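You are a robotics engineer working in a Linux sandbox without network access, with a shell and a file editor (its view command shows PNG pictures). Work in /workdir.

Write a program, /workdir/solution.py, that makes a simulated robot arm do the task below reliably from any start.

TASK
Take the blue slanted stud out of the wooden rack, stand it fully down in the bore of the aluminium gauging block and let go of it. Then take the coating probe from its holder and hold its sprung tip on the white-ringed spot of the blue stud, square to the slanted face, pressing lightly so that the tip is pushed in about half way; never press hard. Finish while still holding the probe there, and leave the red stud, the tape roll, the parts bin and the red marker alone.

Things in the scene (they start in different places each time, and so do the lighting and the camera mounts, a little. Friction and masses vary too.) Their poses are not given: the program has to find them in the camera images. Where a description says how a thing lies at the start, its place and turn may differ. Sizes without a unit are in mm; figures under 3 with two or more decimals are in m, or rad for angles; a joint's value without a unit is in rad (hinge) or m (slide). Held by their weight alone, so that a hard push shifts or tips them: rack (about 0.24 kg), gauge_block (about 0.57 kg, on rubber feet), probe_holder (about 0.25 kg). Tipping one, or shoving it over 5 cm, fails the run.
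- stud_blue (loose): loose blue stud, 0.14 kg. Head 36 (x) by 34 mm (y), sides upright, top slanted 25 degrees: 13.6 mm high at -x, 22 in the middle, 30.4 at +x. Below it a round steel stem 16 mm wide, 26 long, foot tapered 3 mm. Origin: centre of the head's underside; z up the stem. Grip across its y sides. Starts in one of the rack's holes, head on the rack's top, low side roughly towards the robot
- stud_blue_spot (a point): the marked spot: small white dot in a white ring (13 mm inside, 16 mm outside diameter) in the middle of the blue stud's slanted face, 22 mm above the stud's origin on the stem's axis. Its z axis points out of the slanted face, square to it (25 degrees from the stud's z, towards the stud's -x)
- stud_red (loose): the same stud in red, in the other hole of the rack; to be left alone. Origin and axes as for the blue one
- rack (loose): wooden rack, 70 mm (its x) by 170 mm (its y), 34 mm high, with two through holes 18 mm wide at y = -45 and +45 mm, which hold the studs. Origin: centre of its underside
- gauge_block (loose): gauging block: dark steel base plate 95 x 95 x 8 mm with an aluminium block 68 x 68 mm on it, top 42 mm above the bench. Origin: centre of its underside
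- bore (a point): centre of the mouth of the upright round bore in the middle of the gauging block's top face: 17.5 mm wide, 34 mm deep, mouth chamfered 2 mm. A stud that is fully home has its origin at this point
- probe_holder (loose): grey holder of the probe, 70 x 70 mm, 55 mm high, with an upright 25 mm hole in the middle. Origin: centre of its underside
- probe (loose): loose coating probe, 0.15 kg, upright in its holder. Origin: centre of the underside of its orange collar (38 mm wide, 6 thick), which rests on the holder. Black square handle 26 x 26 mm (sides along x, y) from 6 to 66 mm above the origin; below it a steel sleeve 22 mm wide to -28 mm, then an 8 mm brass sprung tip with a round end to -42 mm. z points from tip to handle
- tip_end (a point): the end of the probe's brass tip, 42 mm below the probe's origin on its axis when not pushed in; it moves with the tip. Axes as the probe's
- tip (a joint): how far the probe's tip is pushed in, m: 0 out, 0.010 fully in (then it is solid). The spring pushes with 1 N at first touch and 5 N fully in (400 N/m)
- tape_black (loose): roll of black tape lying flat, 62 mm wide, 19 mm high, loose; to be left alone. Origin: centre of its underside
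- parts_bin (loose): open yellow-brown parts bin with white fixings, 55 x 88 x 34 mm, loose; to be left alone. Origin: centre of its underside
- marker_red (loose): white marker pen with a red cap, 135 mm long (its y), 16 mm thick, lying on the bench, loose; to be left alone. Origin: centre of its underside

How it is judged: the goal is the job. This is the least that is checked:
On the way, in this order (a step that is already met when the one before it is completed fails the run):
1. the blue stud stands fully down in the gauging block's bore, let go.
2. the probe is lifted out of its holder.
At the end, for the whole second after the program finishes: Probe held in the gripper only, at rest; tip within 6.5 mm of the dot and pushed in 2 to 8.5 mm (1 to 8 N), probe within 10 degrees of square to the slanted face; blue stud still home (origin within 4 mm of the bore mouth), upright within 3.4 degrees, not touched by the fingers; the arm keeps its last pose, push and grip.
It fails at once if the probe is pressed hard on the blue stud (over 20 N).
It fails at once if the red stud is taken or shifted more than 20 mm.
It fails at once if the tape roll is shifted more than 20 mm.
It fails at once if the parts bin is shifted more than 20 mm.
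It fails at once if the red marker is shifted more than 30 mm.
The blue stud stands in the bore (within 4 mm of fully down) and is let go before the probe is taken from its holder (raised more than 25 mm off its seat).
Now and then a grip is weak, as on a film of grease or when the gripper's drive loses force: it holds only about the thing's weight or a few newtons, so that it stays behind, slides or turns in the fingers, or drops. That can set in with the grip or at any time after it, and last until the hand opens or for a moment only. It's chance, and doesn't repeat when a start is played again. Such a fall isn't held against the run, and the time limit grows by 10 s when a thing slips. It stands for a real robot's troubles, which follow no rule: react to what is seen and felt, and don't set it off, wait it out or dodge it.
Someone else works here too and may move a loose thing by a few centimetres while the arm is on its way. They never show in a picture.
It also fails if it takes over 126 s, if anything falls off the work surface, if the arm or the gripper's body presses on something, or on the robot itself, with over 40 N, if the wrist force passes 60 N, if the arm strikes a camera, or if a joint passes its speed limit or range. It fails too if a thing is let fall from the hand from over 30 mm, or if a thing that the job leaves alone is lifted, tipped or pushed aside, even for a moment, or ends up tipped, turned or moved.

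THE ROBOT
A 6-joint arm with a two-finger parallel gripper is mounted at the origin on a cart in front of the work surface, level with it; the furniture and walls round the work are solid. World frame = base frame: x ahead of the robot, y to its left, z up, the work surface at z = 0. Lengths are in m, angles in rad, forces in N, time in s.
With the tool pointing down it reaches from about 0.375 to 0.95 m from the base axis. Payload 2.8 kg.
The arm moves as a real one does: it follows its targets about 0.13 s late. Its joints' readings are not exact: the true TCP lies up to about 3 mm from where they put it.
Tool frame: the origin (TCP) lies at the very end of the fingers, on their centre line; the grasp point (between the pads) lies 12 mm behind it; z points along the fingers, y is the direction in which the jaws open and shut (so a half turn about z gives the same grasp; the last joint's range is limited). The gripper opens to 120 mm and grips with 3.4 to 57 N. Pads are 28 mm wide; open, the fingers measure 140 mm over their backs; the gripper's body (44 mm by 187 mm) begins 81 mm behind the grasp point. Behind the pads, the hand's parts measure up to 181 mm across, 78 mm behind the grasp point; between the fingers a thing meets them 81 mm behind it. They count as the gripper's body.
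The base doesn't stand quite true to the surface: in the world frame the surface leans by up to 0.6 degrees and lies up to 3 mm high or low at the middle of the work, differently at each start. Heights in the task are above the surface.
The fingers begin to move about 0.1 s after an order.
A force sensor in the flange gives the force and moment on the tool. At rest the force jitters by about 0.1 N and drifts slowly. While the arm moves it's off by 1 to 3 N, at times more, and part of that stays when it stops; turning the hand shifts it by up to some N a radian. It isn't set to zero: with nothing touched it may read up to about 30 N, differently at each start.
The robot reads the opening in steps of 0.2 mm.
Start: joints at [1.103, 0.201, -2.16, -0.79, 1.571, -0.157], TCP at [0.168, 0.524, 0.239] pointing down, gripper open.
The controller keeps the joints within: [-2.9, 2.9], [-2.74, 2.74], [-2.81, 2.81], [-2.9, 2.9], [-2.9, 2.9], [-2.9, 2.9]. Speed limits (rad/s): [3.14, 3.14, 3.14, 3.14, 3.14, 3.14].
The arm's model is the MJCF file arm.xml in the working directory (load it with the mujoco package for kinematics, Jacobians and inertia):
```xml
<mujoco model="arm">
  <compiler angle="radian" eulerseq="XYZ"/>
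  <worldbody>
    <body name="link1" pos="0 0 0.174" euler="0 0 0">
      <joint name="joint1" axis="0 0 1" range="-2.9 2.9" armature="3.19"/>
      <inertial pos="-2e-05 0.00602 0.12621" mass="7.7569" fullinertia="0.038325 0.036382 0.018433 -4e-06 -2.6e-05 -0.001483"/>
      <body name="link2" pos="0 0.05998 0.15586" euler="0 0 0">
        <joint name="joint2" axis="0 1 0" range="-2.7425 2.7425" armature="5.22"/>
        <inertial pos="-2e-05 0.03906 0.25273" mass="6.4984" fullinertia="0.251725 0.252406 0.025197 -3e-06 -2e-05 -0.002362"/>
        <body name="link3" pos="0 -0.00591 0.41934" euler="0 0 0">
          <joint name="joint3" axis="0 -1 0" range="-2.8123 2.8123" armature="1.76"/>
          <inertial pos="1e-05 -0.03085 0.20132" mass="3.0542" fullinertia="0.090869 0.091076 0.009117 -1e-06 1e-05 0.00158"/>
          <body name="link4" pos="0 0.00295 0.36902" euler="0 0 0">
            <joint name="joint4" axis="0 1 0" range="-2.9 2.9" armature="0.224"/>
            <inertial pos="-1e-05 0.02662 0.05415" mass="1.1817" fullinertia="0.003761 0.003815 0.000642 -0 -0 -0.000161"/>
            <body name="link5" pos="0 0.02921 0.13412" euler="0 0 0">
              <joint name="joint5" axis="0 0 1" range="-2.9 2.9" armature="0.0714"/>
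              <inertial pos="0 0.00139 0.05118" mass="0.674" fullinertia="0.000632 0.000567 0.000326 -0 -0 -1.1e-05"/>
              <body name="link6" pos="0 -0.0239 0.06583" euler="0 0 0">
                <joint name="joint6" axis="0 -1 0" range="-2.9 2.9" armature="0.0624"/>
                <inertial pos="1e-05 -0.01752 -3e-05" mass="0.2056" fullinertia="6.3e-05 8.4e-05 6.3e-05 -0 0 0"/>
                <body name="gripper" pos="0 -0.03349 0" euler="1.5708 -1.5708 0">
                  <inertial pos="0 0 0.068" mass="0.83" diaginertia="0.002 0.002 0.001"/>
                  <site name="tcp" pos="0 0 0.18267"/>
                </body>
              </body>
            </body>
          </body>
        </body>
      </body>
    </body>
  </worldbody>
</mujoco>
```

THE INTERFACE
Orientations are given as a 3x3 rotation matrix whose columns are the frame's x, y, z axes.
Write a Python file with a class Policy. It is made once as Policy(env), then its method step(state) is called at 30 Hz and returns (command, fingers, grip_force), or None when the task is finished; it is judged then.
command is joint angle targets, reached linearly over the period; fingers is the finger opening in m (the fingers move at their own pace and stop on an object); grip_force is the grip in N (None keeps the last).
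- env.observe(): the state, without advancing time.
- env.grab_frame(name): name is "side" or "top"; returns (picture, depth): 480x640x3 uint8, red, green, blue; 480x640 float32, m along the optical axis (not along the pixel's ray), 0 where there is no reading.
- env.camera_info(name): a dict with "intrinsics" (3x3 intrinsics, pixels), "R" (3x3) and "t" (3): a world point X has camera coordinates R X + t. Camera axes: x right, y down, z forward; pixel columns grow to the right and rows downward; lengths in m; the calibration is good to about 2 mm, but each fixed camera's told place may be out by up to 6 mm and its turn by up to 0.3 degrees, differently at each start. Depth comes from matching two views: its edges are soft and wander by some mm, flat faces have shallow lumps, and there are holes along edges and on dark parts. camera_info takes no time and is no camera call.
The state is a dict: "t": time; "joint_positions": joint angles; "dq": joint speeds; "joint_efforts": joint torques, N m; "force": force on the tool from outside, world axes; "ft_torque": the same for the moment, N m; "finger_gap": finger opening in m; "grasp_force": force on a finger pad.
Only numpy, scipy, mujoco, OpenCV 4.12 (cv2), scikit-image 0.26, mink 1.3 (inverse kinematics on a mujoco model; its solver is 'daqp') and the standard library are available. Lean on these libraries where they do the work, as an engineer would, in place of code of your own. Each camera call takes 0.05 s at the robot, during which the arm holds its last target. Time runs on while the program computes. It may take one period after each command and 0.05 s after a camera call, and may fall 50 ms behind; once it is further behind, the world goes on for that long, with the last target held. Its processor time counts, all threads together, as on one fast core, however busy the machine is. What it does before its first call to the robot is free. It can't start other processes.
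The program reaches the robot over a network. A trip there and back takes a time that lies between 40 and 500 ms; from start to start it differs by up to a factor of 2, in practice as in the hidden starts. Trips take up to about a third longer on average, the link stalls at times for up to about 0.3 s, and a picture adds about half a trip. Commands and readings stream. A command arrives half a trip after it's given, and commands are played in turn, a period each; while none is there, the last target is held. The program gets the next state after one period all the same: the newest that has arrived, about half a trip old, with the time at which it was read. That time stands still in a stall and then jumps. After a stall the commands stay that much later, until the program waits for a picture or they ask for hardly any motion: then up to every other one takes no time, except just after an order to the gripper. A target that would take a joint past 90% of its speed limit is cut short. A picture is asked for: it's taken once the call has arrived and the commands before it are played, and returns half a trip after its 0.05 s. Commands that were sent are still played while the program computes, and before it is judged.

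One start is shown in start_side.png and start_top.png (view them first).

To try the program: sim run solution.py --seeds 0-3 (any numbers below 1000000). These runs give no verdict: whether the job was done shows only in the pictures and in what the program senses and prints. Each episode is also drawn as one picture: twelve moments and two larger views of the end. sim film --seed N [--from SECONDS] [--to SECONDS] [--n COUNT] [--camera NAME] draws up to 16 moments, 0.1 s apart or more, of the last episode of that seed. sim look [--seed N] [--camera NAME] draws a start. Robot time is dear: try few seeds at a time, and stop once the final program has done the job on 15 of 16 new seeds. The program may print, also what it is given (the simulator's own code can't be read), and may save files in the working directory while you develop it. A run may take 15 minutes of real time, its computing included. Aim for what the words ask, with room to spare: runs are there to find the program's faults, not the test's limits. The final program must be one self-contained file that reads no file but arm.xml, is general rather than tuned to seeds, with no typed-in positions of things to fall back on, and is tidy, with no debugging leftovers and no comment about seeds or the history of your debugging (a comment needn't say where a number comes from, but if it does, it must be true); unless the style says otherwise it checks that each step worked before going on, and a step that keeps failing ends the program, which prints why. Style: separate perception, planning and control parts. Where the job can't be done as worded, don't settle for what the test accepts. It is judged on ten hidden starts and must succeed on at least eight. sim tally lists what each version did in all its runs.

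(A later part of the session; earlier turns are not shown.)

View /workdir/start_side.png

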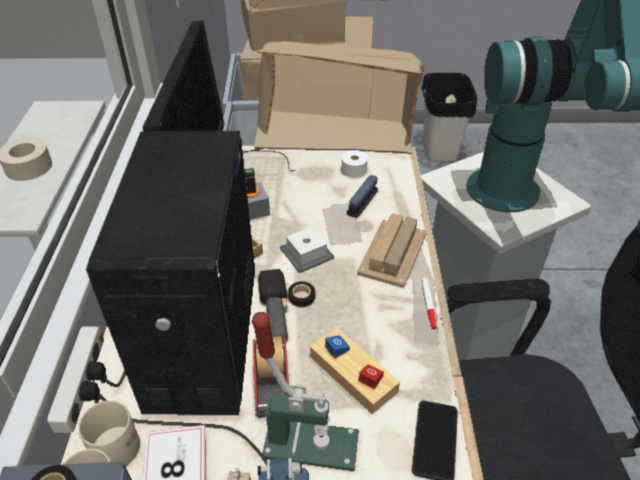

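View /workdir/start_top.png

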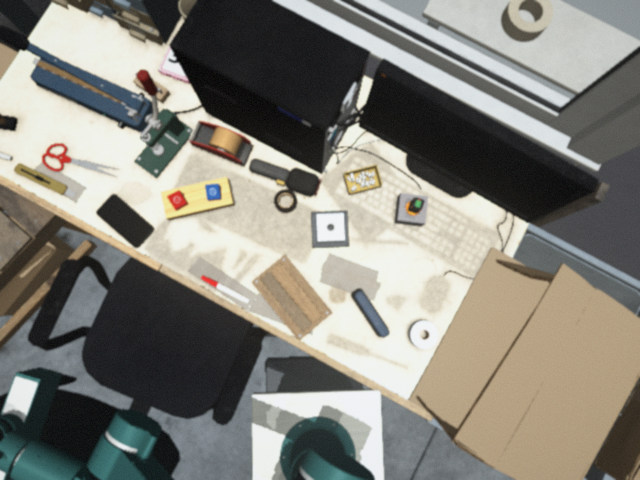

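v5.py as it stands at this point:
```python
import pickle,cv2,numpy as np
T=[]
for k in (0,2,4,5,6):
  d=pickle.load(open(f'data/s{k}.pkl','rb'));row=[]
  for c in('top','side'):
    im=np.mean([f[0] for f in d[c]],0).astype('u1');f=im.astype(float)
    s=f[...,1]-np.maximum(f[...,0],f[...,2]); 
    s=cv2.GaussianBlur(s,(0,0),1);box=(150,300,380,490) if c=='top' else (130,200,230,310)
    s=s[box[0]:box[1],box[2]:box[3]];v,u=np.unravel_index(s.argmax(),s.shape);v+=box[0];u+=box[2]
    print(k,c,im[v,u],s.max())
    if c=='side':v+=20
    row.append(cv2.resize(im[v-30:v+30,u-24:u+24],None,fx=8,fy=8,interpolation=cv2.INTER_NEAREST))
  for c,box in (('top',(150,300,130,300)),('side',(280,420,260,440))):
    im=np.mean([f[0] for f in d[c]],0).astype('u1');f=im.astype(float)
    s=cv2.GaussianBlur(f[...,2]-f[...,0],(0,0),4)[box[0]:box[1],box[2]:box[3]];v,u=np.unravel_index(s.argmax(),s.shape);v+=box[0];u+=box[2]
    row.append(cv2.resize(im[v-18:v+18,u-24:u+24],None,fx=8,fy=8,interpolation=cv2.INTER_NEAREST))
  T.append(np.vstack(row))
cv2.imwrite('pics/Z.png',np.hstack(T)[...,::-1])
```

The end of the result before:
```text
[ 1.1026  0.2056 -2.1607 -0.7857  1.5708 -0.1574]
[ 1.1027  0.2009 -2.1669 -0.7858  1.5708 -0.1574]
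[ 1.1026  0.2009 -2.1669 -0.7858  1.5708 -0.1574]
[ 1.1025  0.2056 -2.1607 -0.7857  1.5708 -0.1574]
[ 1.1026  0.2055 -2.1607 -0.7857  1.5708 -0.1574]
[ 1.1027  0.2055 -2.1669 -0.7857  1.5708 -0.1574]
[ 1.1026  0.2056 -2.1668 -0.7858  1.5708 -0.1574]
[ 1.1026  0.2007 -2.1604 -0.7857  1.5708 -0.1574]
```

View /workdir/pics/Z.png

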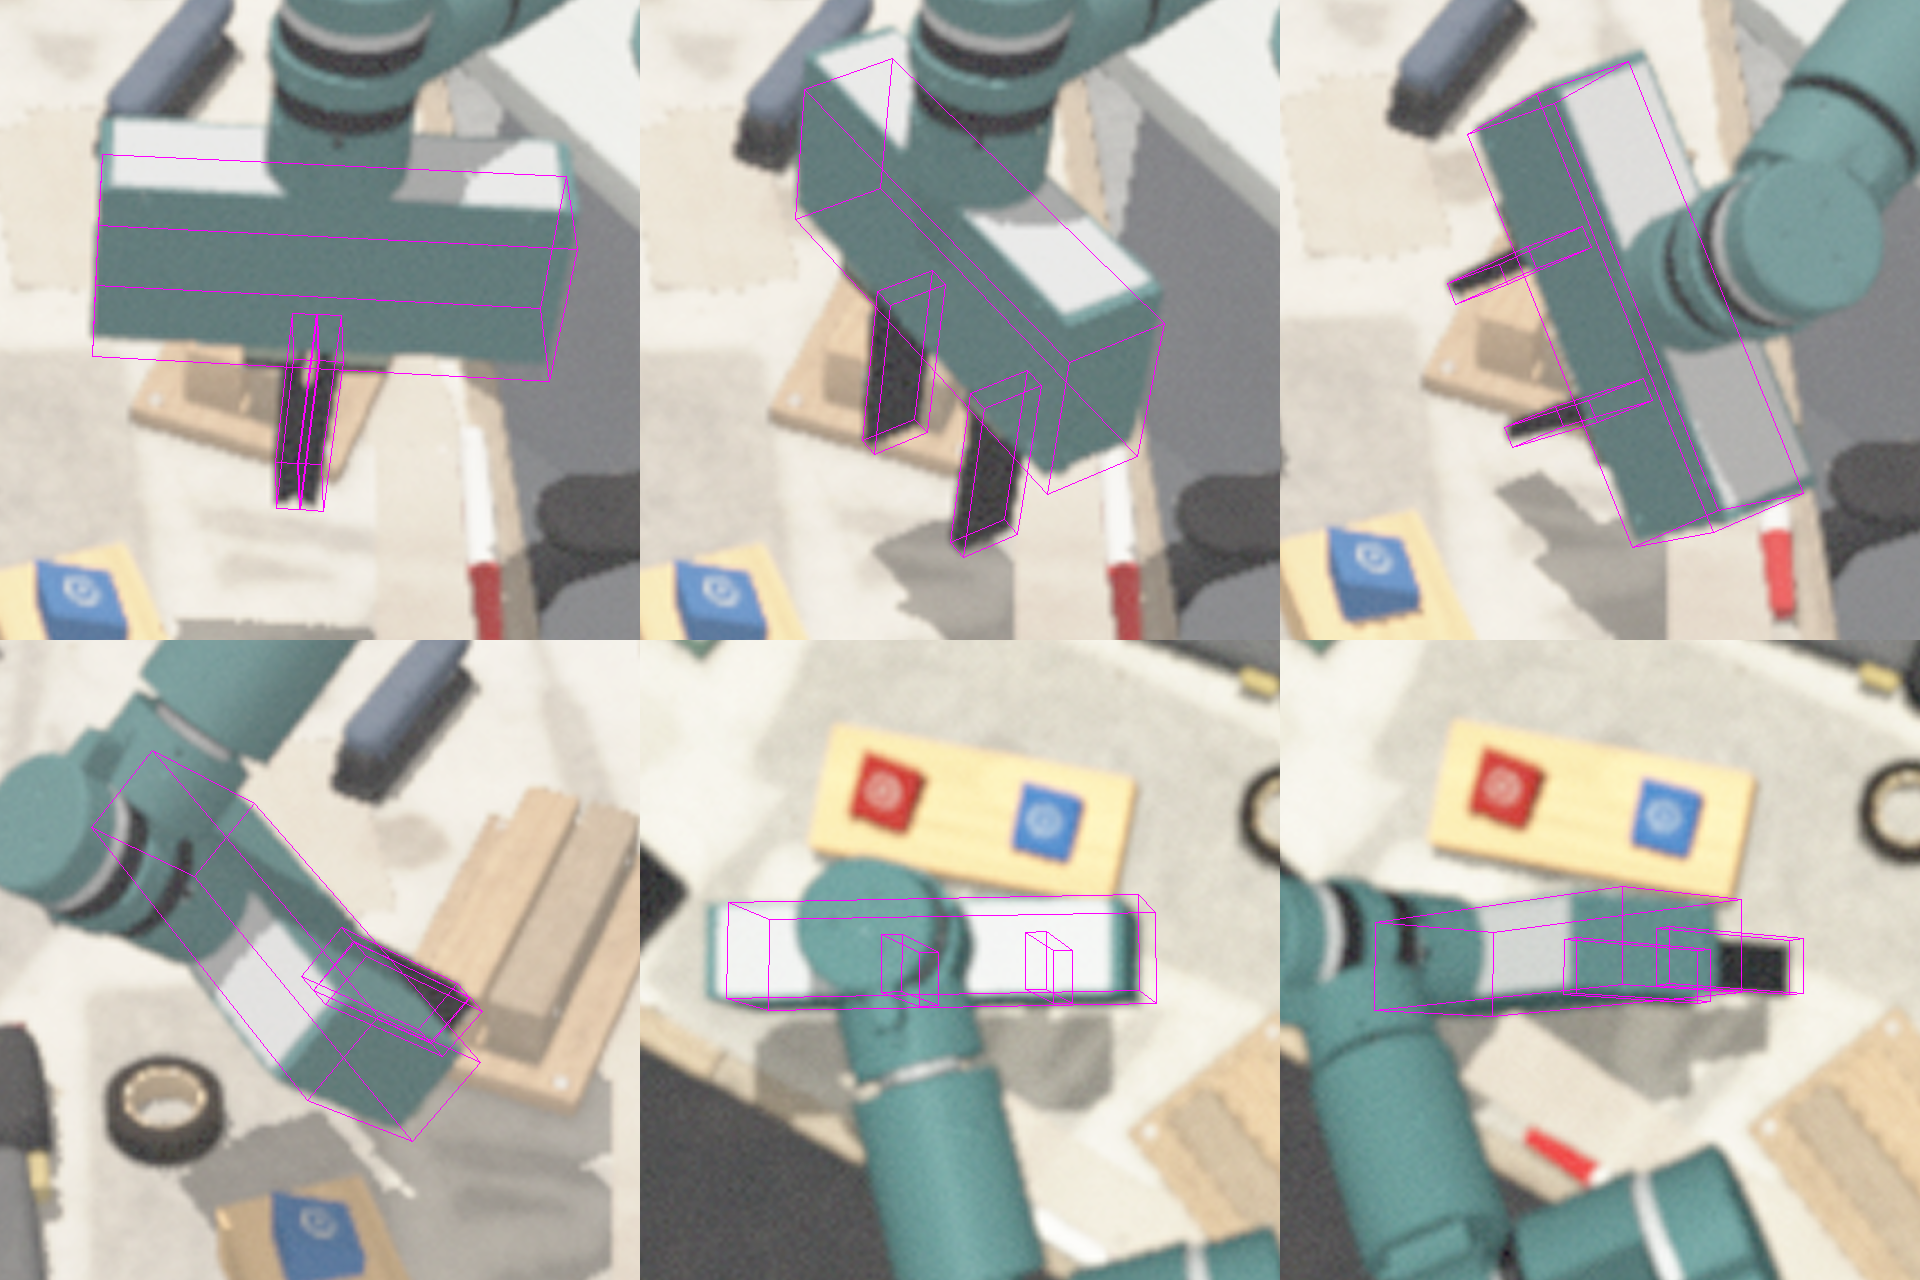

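```bash
cd /workdir; mkdir -p src; cat > src/a_head.py <<'E'
"""Stand the blue stud in the gauging block, then hold the coating probe on its spot.

The file has four parts:
  Geometry    poses, arm kinematics and the shapes of the things
  Perception  fits those shapes to the pictures and calibrates the cameras against the hand
  Planning    chooses grasps and paths that keep clear of what the cameras saw
  Control     motion and force primitives, and the task sequence built from them

Poses are 4x4 matrices in the world frame; lengths are in m.
"""
import os
from collections import deque, namedtuple

import cv2
import mujoco
import numpy as np
from scipy import ndimage
from scipy.optimize import least_squares
from scipy.spatial import ConvexHull, cKDTree
from scipy.spatial.transform import Rotation

cv2.setNumThreads(1)

E
cat > src/b_geom.py <<'E'
# ======================================================================================
# Geometry
# ======================================================================================

MM = 1e-3
X, Y, Z = np.eye(3)

SLANT = np.radians(25)
SPOT_HEIGHT = 22 * MM
STUD_WIDTH = 34 * MM
STEM_LENGTH = 26 * MM
RACK_HEIGHT = 34 * MM
BLOCK_HEIGHT = 42 * MM
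HOLDER_HEIGHT = 55 * MM
HANDLE_WIDTH = 26 * MM
HANDLE_TOP = 66 * MM
TIP_LENGTH = 42 * MM


def shift(x=0.0, y=0.0, z=0.0):
    pose = np.eye(4)
    pose[:3, 3] = x, y, z
    return pose


def turn(rotvec):
    pose = np.eye(4)
    pose[:3, :3] = Rotation.from_rotvec(rotvec).as_matrix()
    return pose


def upright(position, yaw):
    return shift(*position) @ turn(Z * yaw)


def inverse(pose):
    return np.linalg.inv(pose)


def apply(pose, points):
    return np.asarray(points) @ pose[:3, :3].T + pose[:3, 3]


def yaw_of(pose):
    return np.arctan2(pose[1, 0], pose[0, 0])


def distance(a, b):
    return np.linalg.norm(a[:3, 3] - b[:3, 3])


def rotation_between(a, b):
    """World-frame rotation vector that turns pose a into pose b."""
    return Rotation.from_matrix(b[:3, :3] @ a[:3, :3].T).as_rotvec()


def angle_between(u, v):
    return np.arccos(np.clip(u @ v, -1, 1))


def blend(a, b, share):
    pose = turn(share * rotation_between(a, b)) @ a
    pose[:3, 3] = a[:3, 3] + share * (b[:3, 3] - a[:3, 3])
    return pose


def nudged(pose, twist):
    """The pose moved by twist[:3] and turned about its own origin by twist[3:], in world axes."""
    moved = turn(twist[3:]) @ pose
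    moved[:3, 3] = pose[:3, 3] + twist[:3]
    return moved


FLIP = turn(X * np.pi)                              # upright frame -> tool pointing down
SPOT = shift(z=SPOT_HEIGHT) @ turn(-Y * SLANT)      # the marked spot in the stud's frame


class Arm:
    """Kinematics, corrected by the estimated error of the joint readings."""

    def __init__(self):
        beside = os.path.join(os.path.dirname(os.path.abspath(__file__)), "arm.xml")
        self.model = mujoco.MjModel.from_xml_path(beside if os.path.exists(beside) else "arm.xml")
        self.data = mujoco.MjData(self.model)
        self.offsets = np.zeros(6)

    def tool_pose(self, q, offsets=None):
        self.data.qpos[:] = q + (self.offsets if offsets is None else offsets)
        mujoco.mj_kinematics(self.model, self.data)
        pose = shift(*self.data.site_xpos[0])
        pose[:3, :3] = self.data.site_xmat[0].reshape(3, 3)
        return pose

    def joint_centres(self, q):
        """Origins of link 3 (the elbow) to the flange."""
        self.tool_pose(q)
        return self.data.xpos[3:].copy()

    def solve(self, pose, q):
        """Joint angles near q that put the tool at the pose, or None."""
        q = np.array(q, float)
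        jacobian = np.zeros((6, 6))
        for _ in range(40):
            now = self.tool_pose(q)
            error = np.r_[pose[:3, 3] - now[:3, 3], rotation_between(now, pose)]
            if np.abs(error).max() < 1e-5:
                return q if np.all(np.abs(q) < self.model.jnt_range[:, 1] - 0.08) else None
            mujoco.mj_comPos(self.model, self.data)
            mujoco.mj_jacSite(self.model, self.data, jacobian[:3], jacobian[3:], 0)
            step = np.linalg.solve(jacobian.T @ jacobian + 1e-6 * np.eye(6), jacobian.T @ error)
            q += step * min(1.0, 0.3 / np.abs(step).max())
        return None


# Rough colours: they only guide the coarse search, the fine fit reads colours off the picture.
BLUE, WHITE, STEEL = (45, 95, 185), (235, 235, 235), (150, 150, 155)
SLATE, GREY, BLACK = (90, 95, 108), (150, 152, 162), (28, 28, 30)
ORANGE, GREEN, BRASS = (240, 125, 45), (75, 170, 105), (190, 160, 80)
TEAL, WOOD, BORE = (55, 100, 98), (245, 210, 140), (115, 115, 115)


class Solid:
    """A convex prism along z (or a flat patch, if it has no height), outline given in mm.

    Faces that share a `shade` index are taken to have one colour. A solid without a colour
    only hides what is behind it.
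    """

    def __init__(self, outline, bottom, top, colour, side_colour=None):
        outline = np.asarray(outline, float)
        n = len(outline)
        self.vertices = MM * np.vstack([np.c_[outline, np.broadcast_to(z, n)] for z in (bottom, top)])
        self.faces = [np.arange(n, 2 * n)]
        if np.any(bottom != top):
            self.faces.append(np.arange(n)[::-1])
            self.faces += [np.array([i, (i + 1) % n, n + (i + 1) % n, n + i]) for i in range(n)]
        corners = self.vertices[[face[:3] for face in self.faces]]
        self.anchors = corners[:, 0]
        self.normals = np.cross(corners[:, 1] - corners[:, 0], corners[:, 2] - corners[:, 1])
        self.shade = [i if i < 2 or n == 4 else 2 for i in range(len(self.faces))]
        self.colours = colour and [colour, colour] + [side_colour or 0.7 * np.array(colour)] * 4


def rectangle(width_x, width_y, x=0.0, y=0.0):
    return np.array([[-1, -1], [1, -1], [1, 1], [-1, 1]]) * [width_x / 2, width_y / 2] + [x, y]


def circle(diameter):
    angles = np.arange(16) * np.pi / 8
    return 1.013 * diameter / 2 * np.c_[np.cos(angles), np.sin(angles)]   # same area as the circle


def on_slant(outline):
    return SPOT_HEIGHT / MM + np.tan(SLANT) * outline[:, 0]


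def slanted_disc(diameter, colour):
    outline = circle(diameter) * [np.cos(SLANT), 1]
    return Solid(outline, on_slant(outline), on_slant(outline), colour)


# A shape is a list of solids stacked along its z axis, lowest first.
STUD_HEAD = [Solid(rectangle(36, 34), 0, on_slant(rectangle(36, 34)), BLUE),
             slanted_disc(16, WHITE), slanted_disc(13, BLUE)]
STUD = [Solid(circle(13), -26, -23, STEEL), Solid(circle(16), -23, 0, STEEL)] + STUD_HEAD
BLOCK = [Solid(rectangle(95, 95), -42, -34, SLATE), Solid(rectangle(68, 68), -34, 0, WHITE),
         Solid(circle(18), 0, 0, BORE)]                     # origin at the mouth of the bore
HOLDER = [Solid(rectangle(70, 70), -55, 0, GREY)]           # origin at the probe's seat
PROBE_TOP = [Solid(circle(38), 0, 6, ORANGE, ORANGE), Solid(rectangle(26, 26), 6, 66, BLACK),
             Solid(rectangle(18, 14, x=-1), 66, 66, GREEN)]
PROBE = [Solid(circle(8), -41, -28, BRASS), Solid(circle(22), -28, 0, STEEL)] + PROBE_TOP
HAND_BODY = [Solid(rectangle(44, 187), 101, 178, TEAL), Solid(rectangle(40, 179), 178, 178, WHITE),
             Solid(circle(66), 178, 300, None)]             # in the tool frame turned by FLIP


def finger_shapes(gap):
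    """The two fingers, in the tool frame turned by FLIP."""
    return [[Solid(rectangle(28, 10, y=side * (gap / MM / 2 + 5)), 0, 101, BLACK)] for side in (-1, 1)]


E
cat > src/c_fit.py <<'E'
# ======================================================================================
# Perception
# ======================================================================================

class Camera:
    """A pinhole camera whose told pose is corrected by a small twist."""

    def __init__(self, info):
        self.intrinsics = np.array(info["intrinsics"], float)
        told = np.eye(4)
        told[:3, :3], told[:3, 3] = info["R"], info["t"]
        self.told_pose = inverse(told)
        self.correct(np.zeros(6))

    def correct(self, twist):
        self.pose = nudged(self.told_pose, twist)
        self.centre = self.pose[:3, 3]
        self.matrix = self.intrinsics @ inverse(self.pose)[:3]

    def project(self, points):
        pixels = apply(self.matrix, points)
        return pixels[..., :2] / pixels[..., 2:]

    def depth_of(self, points):
        return apply(self.matrix, points)[..., 2]

    def rays(self, pixels):
        """World directions through the pixels, scaled to unit depth."""
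        flat = (np.asarray(pixels, float) - self.intrinsics[:2, 2]) / np.diag(self.intrinsics)[:2]
        return flat @ self.pose[:3, :2].T + self.pose[:3, 2]

    def at_height(self, pixel, z):
        ray = self.rays(pixel)
        return self.centre + ray * (z - self.centre[2]) / ray[2]


class View:
    """One picture with its depth."""

    def __init__(self, camera, picture, depth):
        self.camera = camera
        self.picture = picture.astype(np.float32)
        self.depth = depth

    def points(self):
        """World point of every pixel (NaN without a reading)."""
        rows, columns = np.indices(self.depth.shape)
        depth = np.where(self.depth > 0, self.depth, np.nan)
        return self.camera.centre + self.camera.rays(np.dstack([columns, rows])) * depth[..., None]


class Window:
    """The part of a view round a scene, in which that scene is drawn and compared.

    A scene is a list of (shape, pose); where they overlap, later ones hide earlier ones.
    """
    OVERSAMPLE = 4
    BLUR = 0.9      # px
    HIDDEN = 1      # label of solids without a colour; 0 is the background

    def __init__(self, view, scene, focus, margin):
        """`focus` is the (shape, pose) that the window is to surround."""
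        self.view, self.camera = view, view.camera
        shape, pose = focus
        corners = apply(pose, np.vstack([solid.vertices for solid in shape if solid.colours]))
        pixels = self.camera.project(corners)
        size = np.array(view.depth.shape[::-1])
        self.low = np.clip(np.floor(pixels.min(0) - margin).astype(int), 0, size - 4)
        high = np.clip(np.ceil(pixels.max(0) + margin).astype(int), self.low + 4, size)
        area = np.s_[self.low[1]:high[1], self.low[0]:high[0]]
        self.picture = view.picture[area]
        self.size = self.picture.shape[:2]

        self.first_label, palette, own = {}, [WHITE, BLACK], [False, False]
        for solid in (solid for member, _ in scene for solid in member if solid.colours):
            self.first_label[solid] = len(palette)
            palette += solid.colours
            own += [solid in shape] * len(solid.colours)
        self.palette, self.own = np.float32(palette), np.array(own)

        depth = view.depth[area]
        in_front = (depth > 0) & (depth < self.camera.depth_of(corners).min() - 0.03)
        in_front = cv2.morphologyEx(np.uint8(in_front), cv2.MORPH_CLOSE, np.ones((7, 7)))
        self.open = cv2.dilate(in_front, np.ones((5, 5))) == 0

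    def labels(self, scene, oversample):
        canvas = np.zeros(np.multiply(self.size, oversample), np.uint8)
        for shape, pose in scene:
            eye = (self.camera.centre - pose[:3, 3]) @ pose[:3, :3]
            for solid in shape if eye[2] > 0 else shape[::-1]:
                pixels = (self.camera.project(apply(pose, solid.vertices)) - self.low + 0.5) * oversample - 0.5
                pixels = np.rint(16 * pixels).astype(np.int32)
                facing = np.flatnonzero(((eye - solid.anchors) * solid.normals).sum(1) > 0)
                for i in facing[::-1]:
                    label = self.first_label[solid] + solid.shade[i] if solid.colours else self.HIDDEN
                    cv2.fillConvexPoly(canvas, pixels[solid.faces[i]], int(label), shift=4)
        return canvas

    def soften(self, fine):
        coarse = cv2.resize(fine, self.size[::-1], interpolation=cv2.INTER_AREA)
        return cv2.GaussianBlur(coarse, (0, 0), self.BLUR).reshape(*self.size, -1)

    def paint(self, scene, tiles):
        """The scene drawn with one colour per label and pixel, given as tiles[label, row, column]."""
        fine = self.labels(scene, self.OVERSAMPLE)
        return np.einsum("lrc,lrck->rck", self.coverage(fine), tiles)

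    def coverage(self, fine):
        """For each label in use, the share of each pixel that it covers."""
        shares = [self.soften(np.float32(fine == label))[..., 0] for label in self.in_use]
        return np.array(shares)

    def compare(self, scene):
        """Read the faces' colours off the picture; returns them and the weighted misfit."""
        fine = self.labels(scene, self.OVERSAMPLE)
        self.in_use = np.union1d([0, self.HIDDEN], np.flatnonzero(np.bincount(fine.ravel())))
        cover = self.coverage(fine)
        own = cover[self.own[self.in_use]].sum(0)
        usable = self.open & (cover[1] < 0.02)
        near = usable & (cv2.dilate(np.uint8(own > 0.1), np.ones((5, 5))) > 0)

        shares = cover[:, near]
        rough = self.palette[self.in_use]
        colours = rough + np.linalg.solve(shares @ shares.T + 0.3 * np.eye(len(shares)),
                                          shares @ (self.picture[near] - shares.T @ rough))
        colours = np.float32(colours)
        rest = self.picture - np.tensordot(cover, colours, (0, 0))
        tiles = np.empty((len(cover), *self.size, 3), np.float32)
        for i, share in enumerate(cover):       # shadows and clutter: let each colour vary smoothly
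            pure = np.float32((share > 0.95) & usable)
            local = cv2.GaussianBlur(np.dstack([rest * pure[..., None], pure]), (0, 0), 2.0)
            tiles[i] = colours[i] + local[..., :3] / (local[..., 3:] + 0.02)
        drawn = np.einsum("lrc,lrck->rck", cover, tiles)
        return tiles, drawn, near & (own > 0.02), own


Fit = namedtuple("Fit", "pose likeness seen")


def likeness_of(picture, drawing):
    """Correlation of two lists of colours."""
    if len(picture) < 10:
        return 0.0
    a, b = picture - picture.mean(), drawing - drawing.mean()
    return float((a * b).sum() / np.sqrt((a * a).sum() * (b * b).sum() + 1e-9))


def refine(views, shape, pose, twists, scene_of=None, rounds=6):
    """Gauss-Newton fit of a drawing of the shape to the views.

    The pose may change along `twists`, each scaled to about half a pixel. `scene_of(view, pose)`
    gives the whole scene where other known things lie behind or in front of the shape.
    """
    scene_of = scene_of or (lambda view, at: [(shape, at)])
    twists = np.array(twists)
    windows = [Window(view, scene_of(view, pose), (shape, pose), 7) for view in views]
    for _ in range(rounds):
        normal, gradient = 30.0 * np.eye(len(twists)), np.zeros(len(twists))
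        for window in windows:
            tiles, drawn, used, _ = window.compare(scene_of(window.view, pose))
            misfit = (window.picture - drawn)[used]
            weight = np.repeat(1 / (1 + (misfit ** 2).mean(1) / 20 ** 2), 3)
            slopes = np.array([(window.paint(scene_of(window.view, nudged(pose, twist)), tiles)
                                - window.paint(scene_of(window.view, nudged(pose, -twist)), tiles))[used].ravel() / 2
                               for twist in twists])
            normal += (slopes * weight) @ slopes.T
            gradient += (slopes * weight) @ misfit.ravel()
        step = np.clip(1.3 * np.linalg.solve(normal, gradient), -3, 3)
        pose = nudged(pose, step @ twists)
        if np.abs(step).max() < 0.15:
            break
    return pose


E
cat > build.sh <<'E'
cd /workdir; cat src/*.py > solution.py
E
sh build.sh
cat > h1.py <<'E'
from solution import *
import pickle,time
out,log=pickle.load(open('pose.pkl','rb'))
arm=Arm();cams={c:Camera(out[0][c+'_info']) for c in('top','side')}
T=[]
for c in cams:
  row=[]
  for d in out[1:]:
    v=View(cams[c],*d[c][0]);p=arm.tool_pose(d['state']['joint_positions'])@FLIP
    p0=nudged(p,np.r_[(0.002,.009,0) if c=='top' else (0,0,0.004),0,0,0])
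    R=cams[c].pose[:3,:3];t0=time.process_time()
    p1=refine([v],HAND_BODY,p0,[np.r_[R[:,0]*MM,0,0,0],np.r_[R[:,1]*MM,0,0,0]],rounds=12)
    print(c,((p1-p)[:3,3]@R*1e3).round(2),time.process_time()-t0)
    w=Window(v,[(HAND_BODY,p1)],(HAND_BODY,p1),7);ti,dr,used,own=w.compare([(HAND_BODY,p1)])
    im=np.vstack([w.picture,dr,128+2*(w.picture-dr)*used[...,None]]);cv=np.zeros((480,150,3),'u1');cv[:im.shape[0],:im.shape[1]]=np.clip(im,0,255)[:480,:150]
    row.append(cv[:250 if c=='top' else 400])
  T.append(np.hstack(row))
cv2.imwrite('pics/Z.png',cv2.resize(np.vstack(T),None,fx=2,fy=2,interpolation=0)[...,::-1])
E
python h1.py
```

View /workdir/pics/Z.png

```text
top [-7.19  1.84  0.16] 0.03790482399999995
top [-7.21  1.67  0.16] 0.027392030000000123
top [-6.31  1.22  0.16] 0.035139022999999936
top [-4.98 -1.38  0.16] 0.03338710299999992
top [-13.7    1.11   0.16] 0.039165005000000086
top [-5.02  2.29  0.16] 0.034458053000000044
top [-3.43  3.1   0.16] 0.0296573710000001
side [-0.92 -4.43 -2.67] 0.04352945599999991
side [-1.32 -3.56 -2.67] 0.0307025620000001
side [-0.83 -4.33 -2.67] 0.032919952999999946
side [-3.74 -3.68 -2.67] 0.07318171800000006
side [-0.3  -1.64 -2.67] 0.04210682600000015
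side [-1.78 -5.95 -2.67] 0.0432593859999999
side [-0.53 -6.73 -2.67] 0.03569535299999993
```

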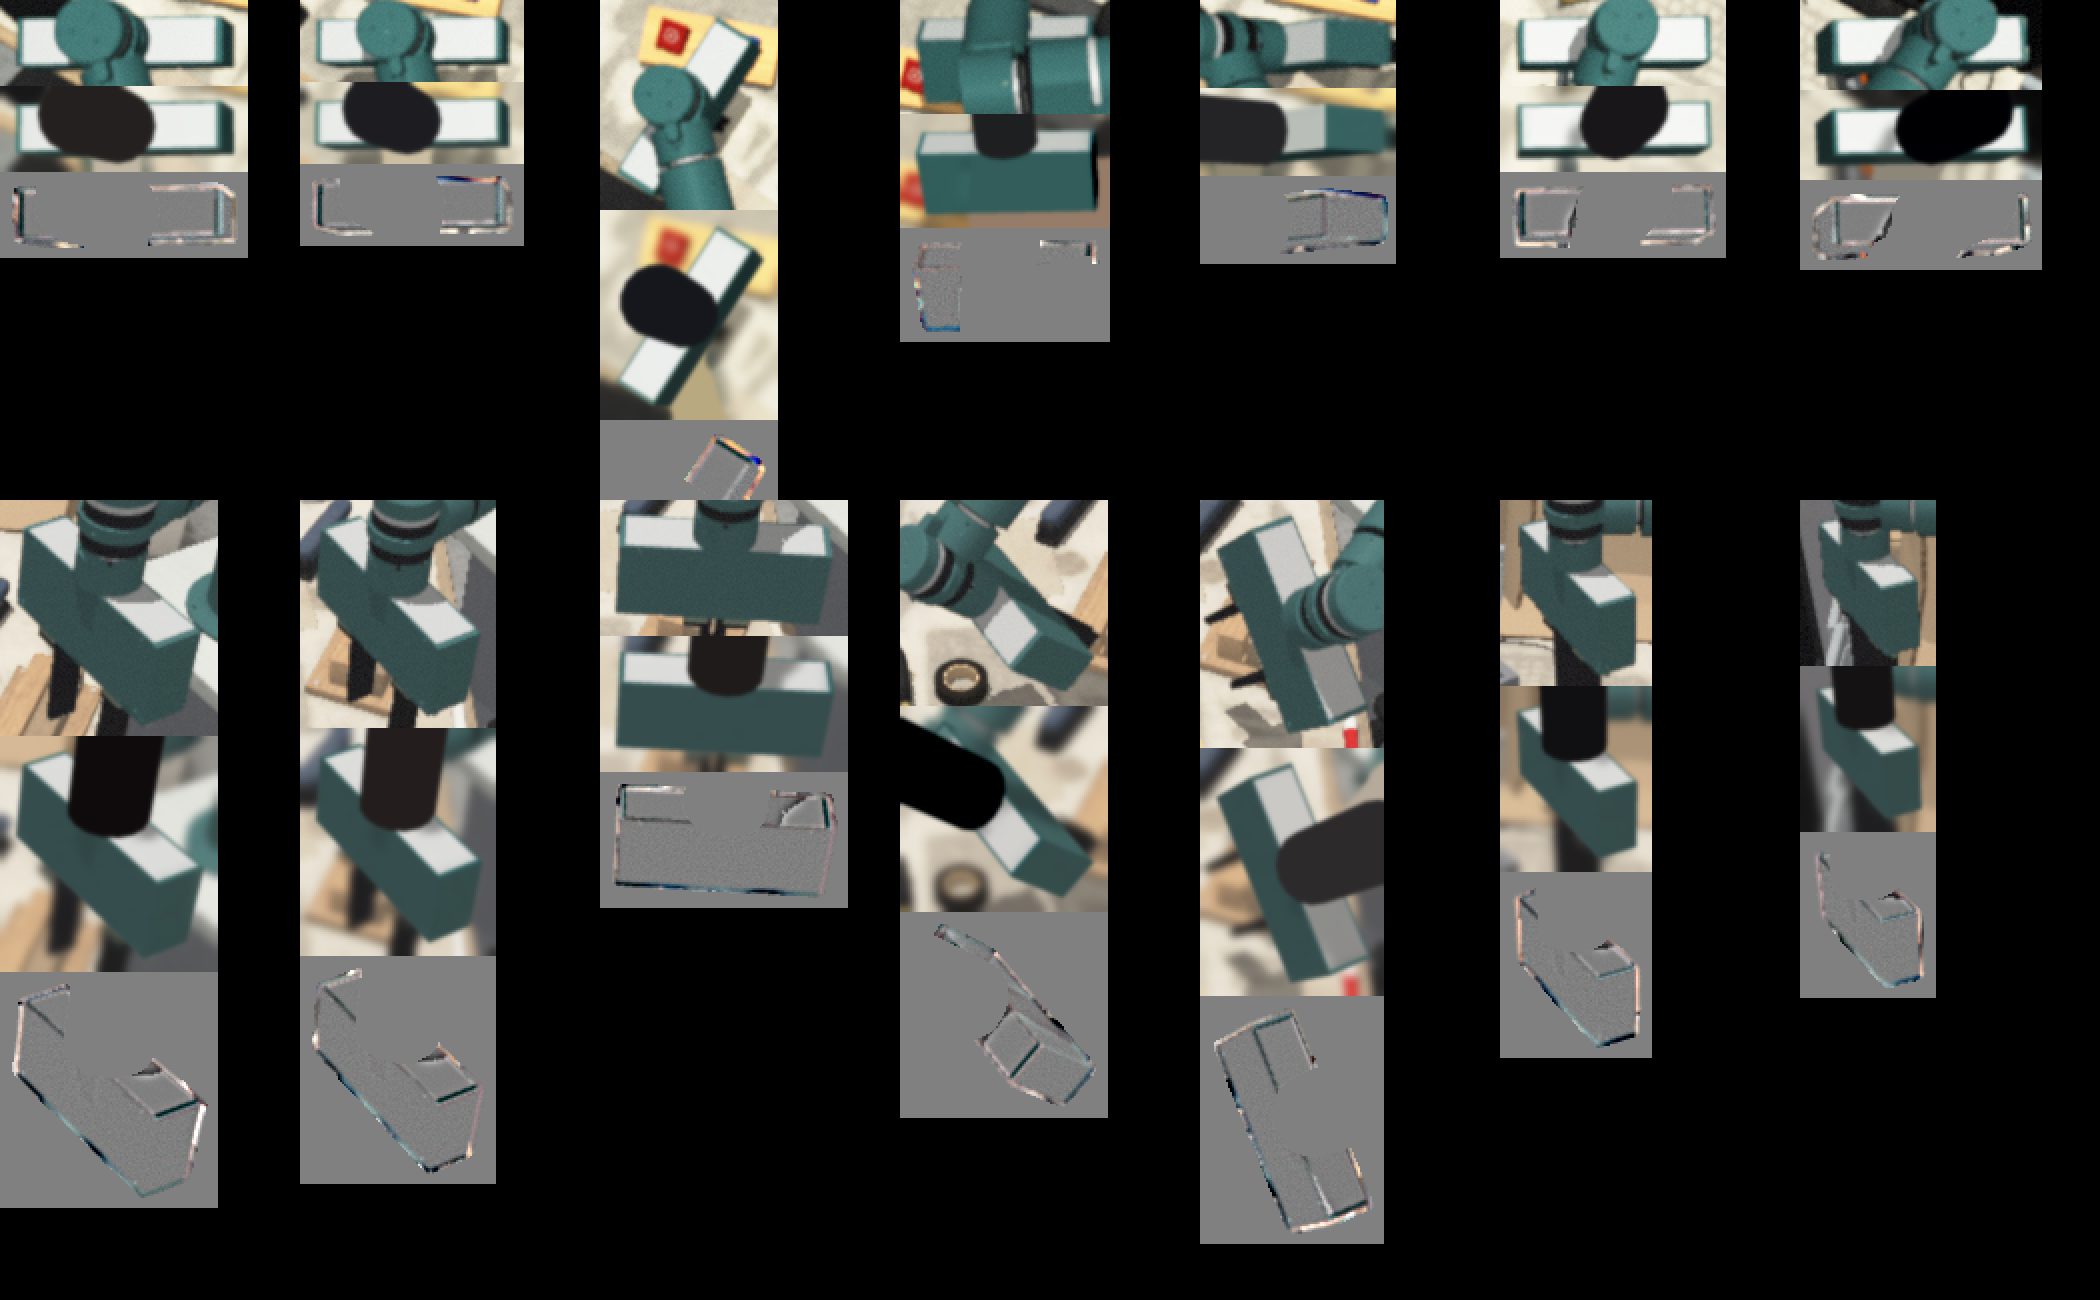

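```bash
cd /workdir; cat > h2.py <<'E'
from solution import *
import pickle,time,sys
out,log=pickle.load(open('pose.pkl','rb'))
arm=Arm();cams={c:Camera(out[0][c+'_info']) for c in('top','side')}
names='z0 z1 w l lw ll lz ft0 ft1 fw bt bs'.split()
x0=np.r_[99,177,44,187,40,177,0.5,8,12,28,.9,.7, 0,-9,0,0,0,0, 0,0,-4,0,0,0, 0,0,0,0,0]
h=np.r_[[.7]*10,.1,.1,[.7]*17]
G=float(sys.argv[1])
def scene(x,d,c):
    z0,z1,w,l,lw,ll,lz,f0,f1,fw=x[:10]
    Window.BLUR=x[10] if c=='top' else x[11]
    cams[c].correct(x[12:18]*MM if c=='top' else x[18:24]*MM)
    p=arm.tool_pose(d['state']['joint_positions'],np.r_[x[24:29],0]*MM)@FLIP
    g=d['state']['finger_gap']/MM/2
    F=[]
    for s in(-1,1):
        so=Solid(rectangle(fw,f0,y=s*(g+f0/2)),0,z0,BLACK);so.vertices[4:,:2]=rectangle(fw,f1,y=s*(g+f1/2))*MM;F.append(so)
    eye=apply(inverse(p),cams[c].centre)
    if eye[1]<0:F=F[::-1]
    return [(F+[Solid(rectangle(w,l),z0,z1,TEAL),Solid(rectangle(lw,ll),z1+lz,z1+lz,WHITE),Solid(circle(60),z1,290,None)],p)]
def relabel(w,sc):
    k=2
    for s in sc[0][0]:
        if s.colours: w.first_label[s]=k;k+=6
x=x0.copy()
sig=np.r_[[100]*6,.01,[100]*5,[4,4,4,3,3,3]*2,[2]*5]
for it in range(14):
    H=np.diag(2e4/sig**2);g=-2e4*(x-np.r_[x0[:12],np.zeros(17)])/sig**2;cost=0;T={'top':[],'side':[]}
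    for c in cams:
      for k,d in enumerate(out[1:]):
        if c=='top' and k==3: continue
        v=View(cams[c],255*(d[c][0][0]/255)**G,d[c][0][1]);sc=scene(x,d,c);w=Window(v,sc,sc[0],7)
        ti,dr,used,own=w.compare(sc);r=(w.picture-dr)[used];W=np.repeat(1/(1+(r**2).mean(1)/15**2),3);cost+=np.log1p((r**2).mean(1)/15**2).sum()
        im=np.vstack([w.picture,128+3*(w.picture-dr)*used[...,None]]);cv=np.zeros((480,150,3),'u1');cv[:im.shape[0],:im.shape[1]]=np.clip(im,0,255)[:480,:150];T[c].append(cv[:220 if c=='top' else 300])
        J=[]
        for j in range(len(x)):
            e=np.zeros(len(x));e[j]=h[j];o=[]
            for s in(1,-1):
                s2=scene(x+s*e,d,c);relabel(w,s2);o.append(w.paint(s2,ti)[used].ravel())
            J.append((o[0]-o[1])/2/h[j])
        J=np.array(J);H+=(J*W)@J.T;g+=(J*W)@r.ravel()
    x+=1.3*np.linalg.solve(H,g)
print(G,cost,dict(zip(names,x.round(2).tolist())),x[12:].round(1))
T['top'].append(T['top'][0]*0)
cv2.imwrite(f'pics/Z{G}.png',cv2.resize(np.vstack([np.hstack(t) for t in T.values()]),None,fx=2,fy=2,interpolation=0)[...,::-1])
E
export OMP_NUM_THREADS=1 OPENBLAS_NUM_THREADS=1; python h2.py 1 & python h2.py 2.2 & python h2.py 1.5; wait
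```

View /workdir/pics/Z1.0.png

```text
2.2 7340.9126 {'z0': 100.24, 'z1': 181.63, 'w': 42.92, 'l': 185.64, 'lw': 39.62, 'll': 174.54, 'lz': 0.5, 'ft0': 9.13, 'ft1': 12.56, 'fw': 27.11, 'bt': 0.78, 'bs': 0.65} [ 3.4 -3.8  1.3 -2.4  0.1  0.4 -1.2  0.3 -1.1  1.2  0.5  1.9 -1.6 -0.5
  2.5  1.5 -1.6]
1.0 7700.1113 {'z0': 100.24, 'z1': 181.04, 'w': 42.59, 'l': 184.72, 'lw': 40.58, 'll': 175.61, 'lz': 0.5, 'ft0': 8.46, 'ft1': 12.06, 'fw': 25.69, 'bt': 0.89, 'bs': 0.72} [ 4.  -3.9  1.  -2.3  0.4  0.6 -1.7  0.9 -1.6  0.8  0.2  2.5 -1.5 -0.2
  2.6 -0.3 -1. ]
1.5 7902.0527 {'z0': 100.37, 'z1': 181.38, 'w': 42.82, 'l': 185.13, 'lw': 40.23, 'll': 175.23, 'lz': 0.5, 'ft0': 8.66, 'ft1': 12.45, 'fw': 26.53, 'bt': 0.85, 'bs': 0.69} [ 3.2 -3.6  1.2 -2.6 -0.2  0.3 -1.4  1.  -1.3  0.8  0.4  2.4 -1.6 -0.5
  2.7  0.9 -0.7]
```

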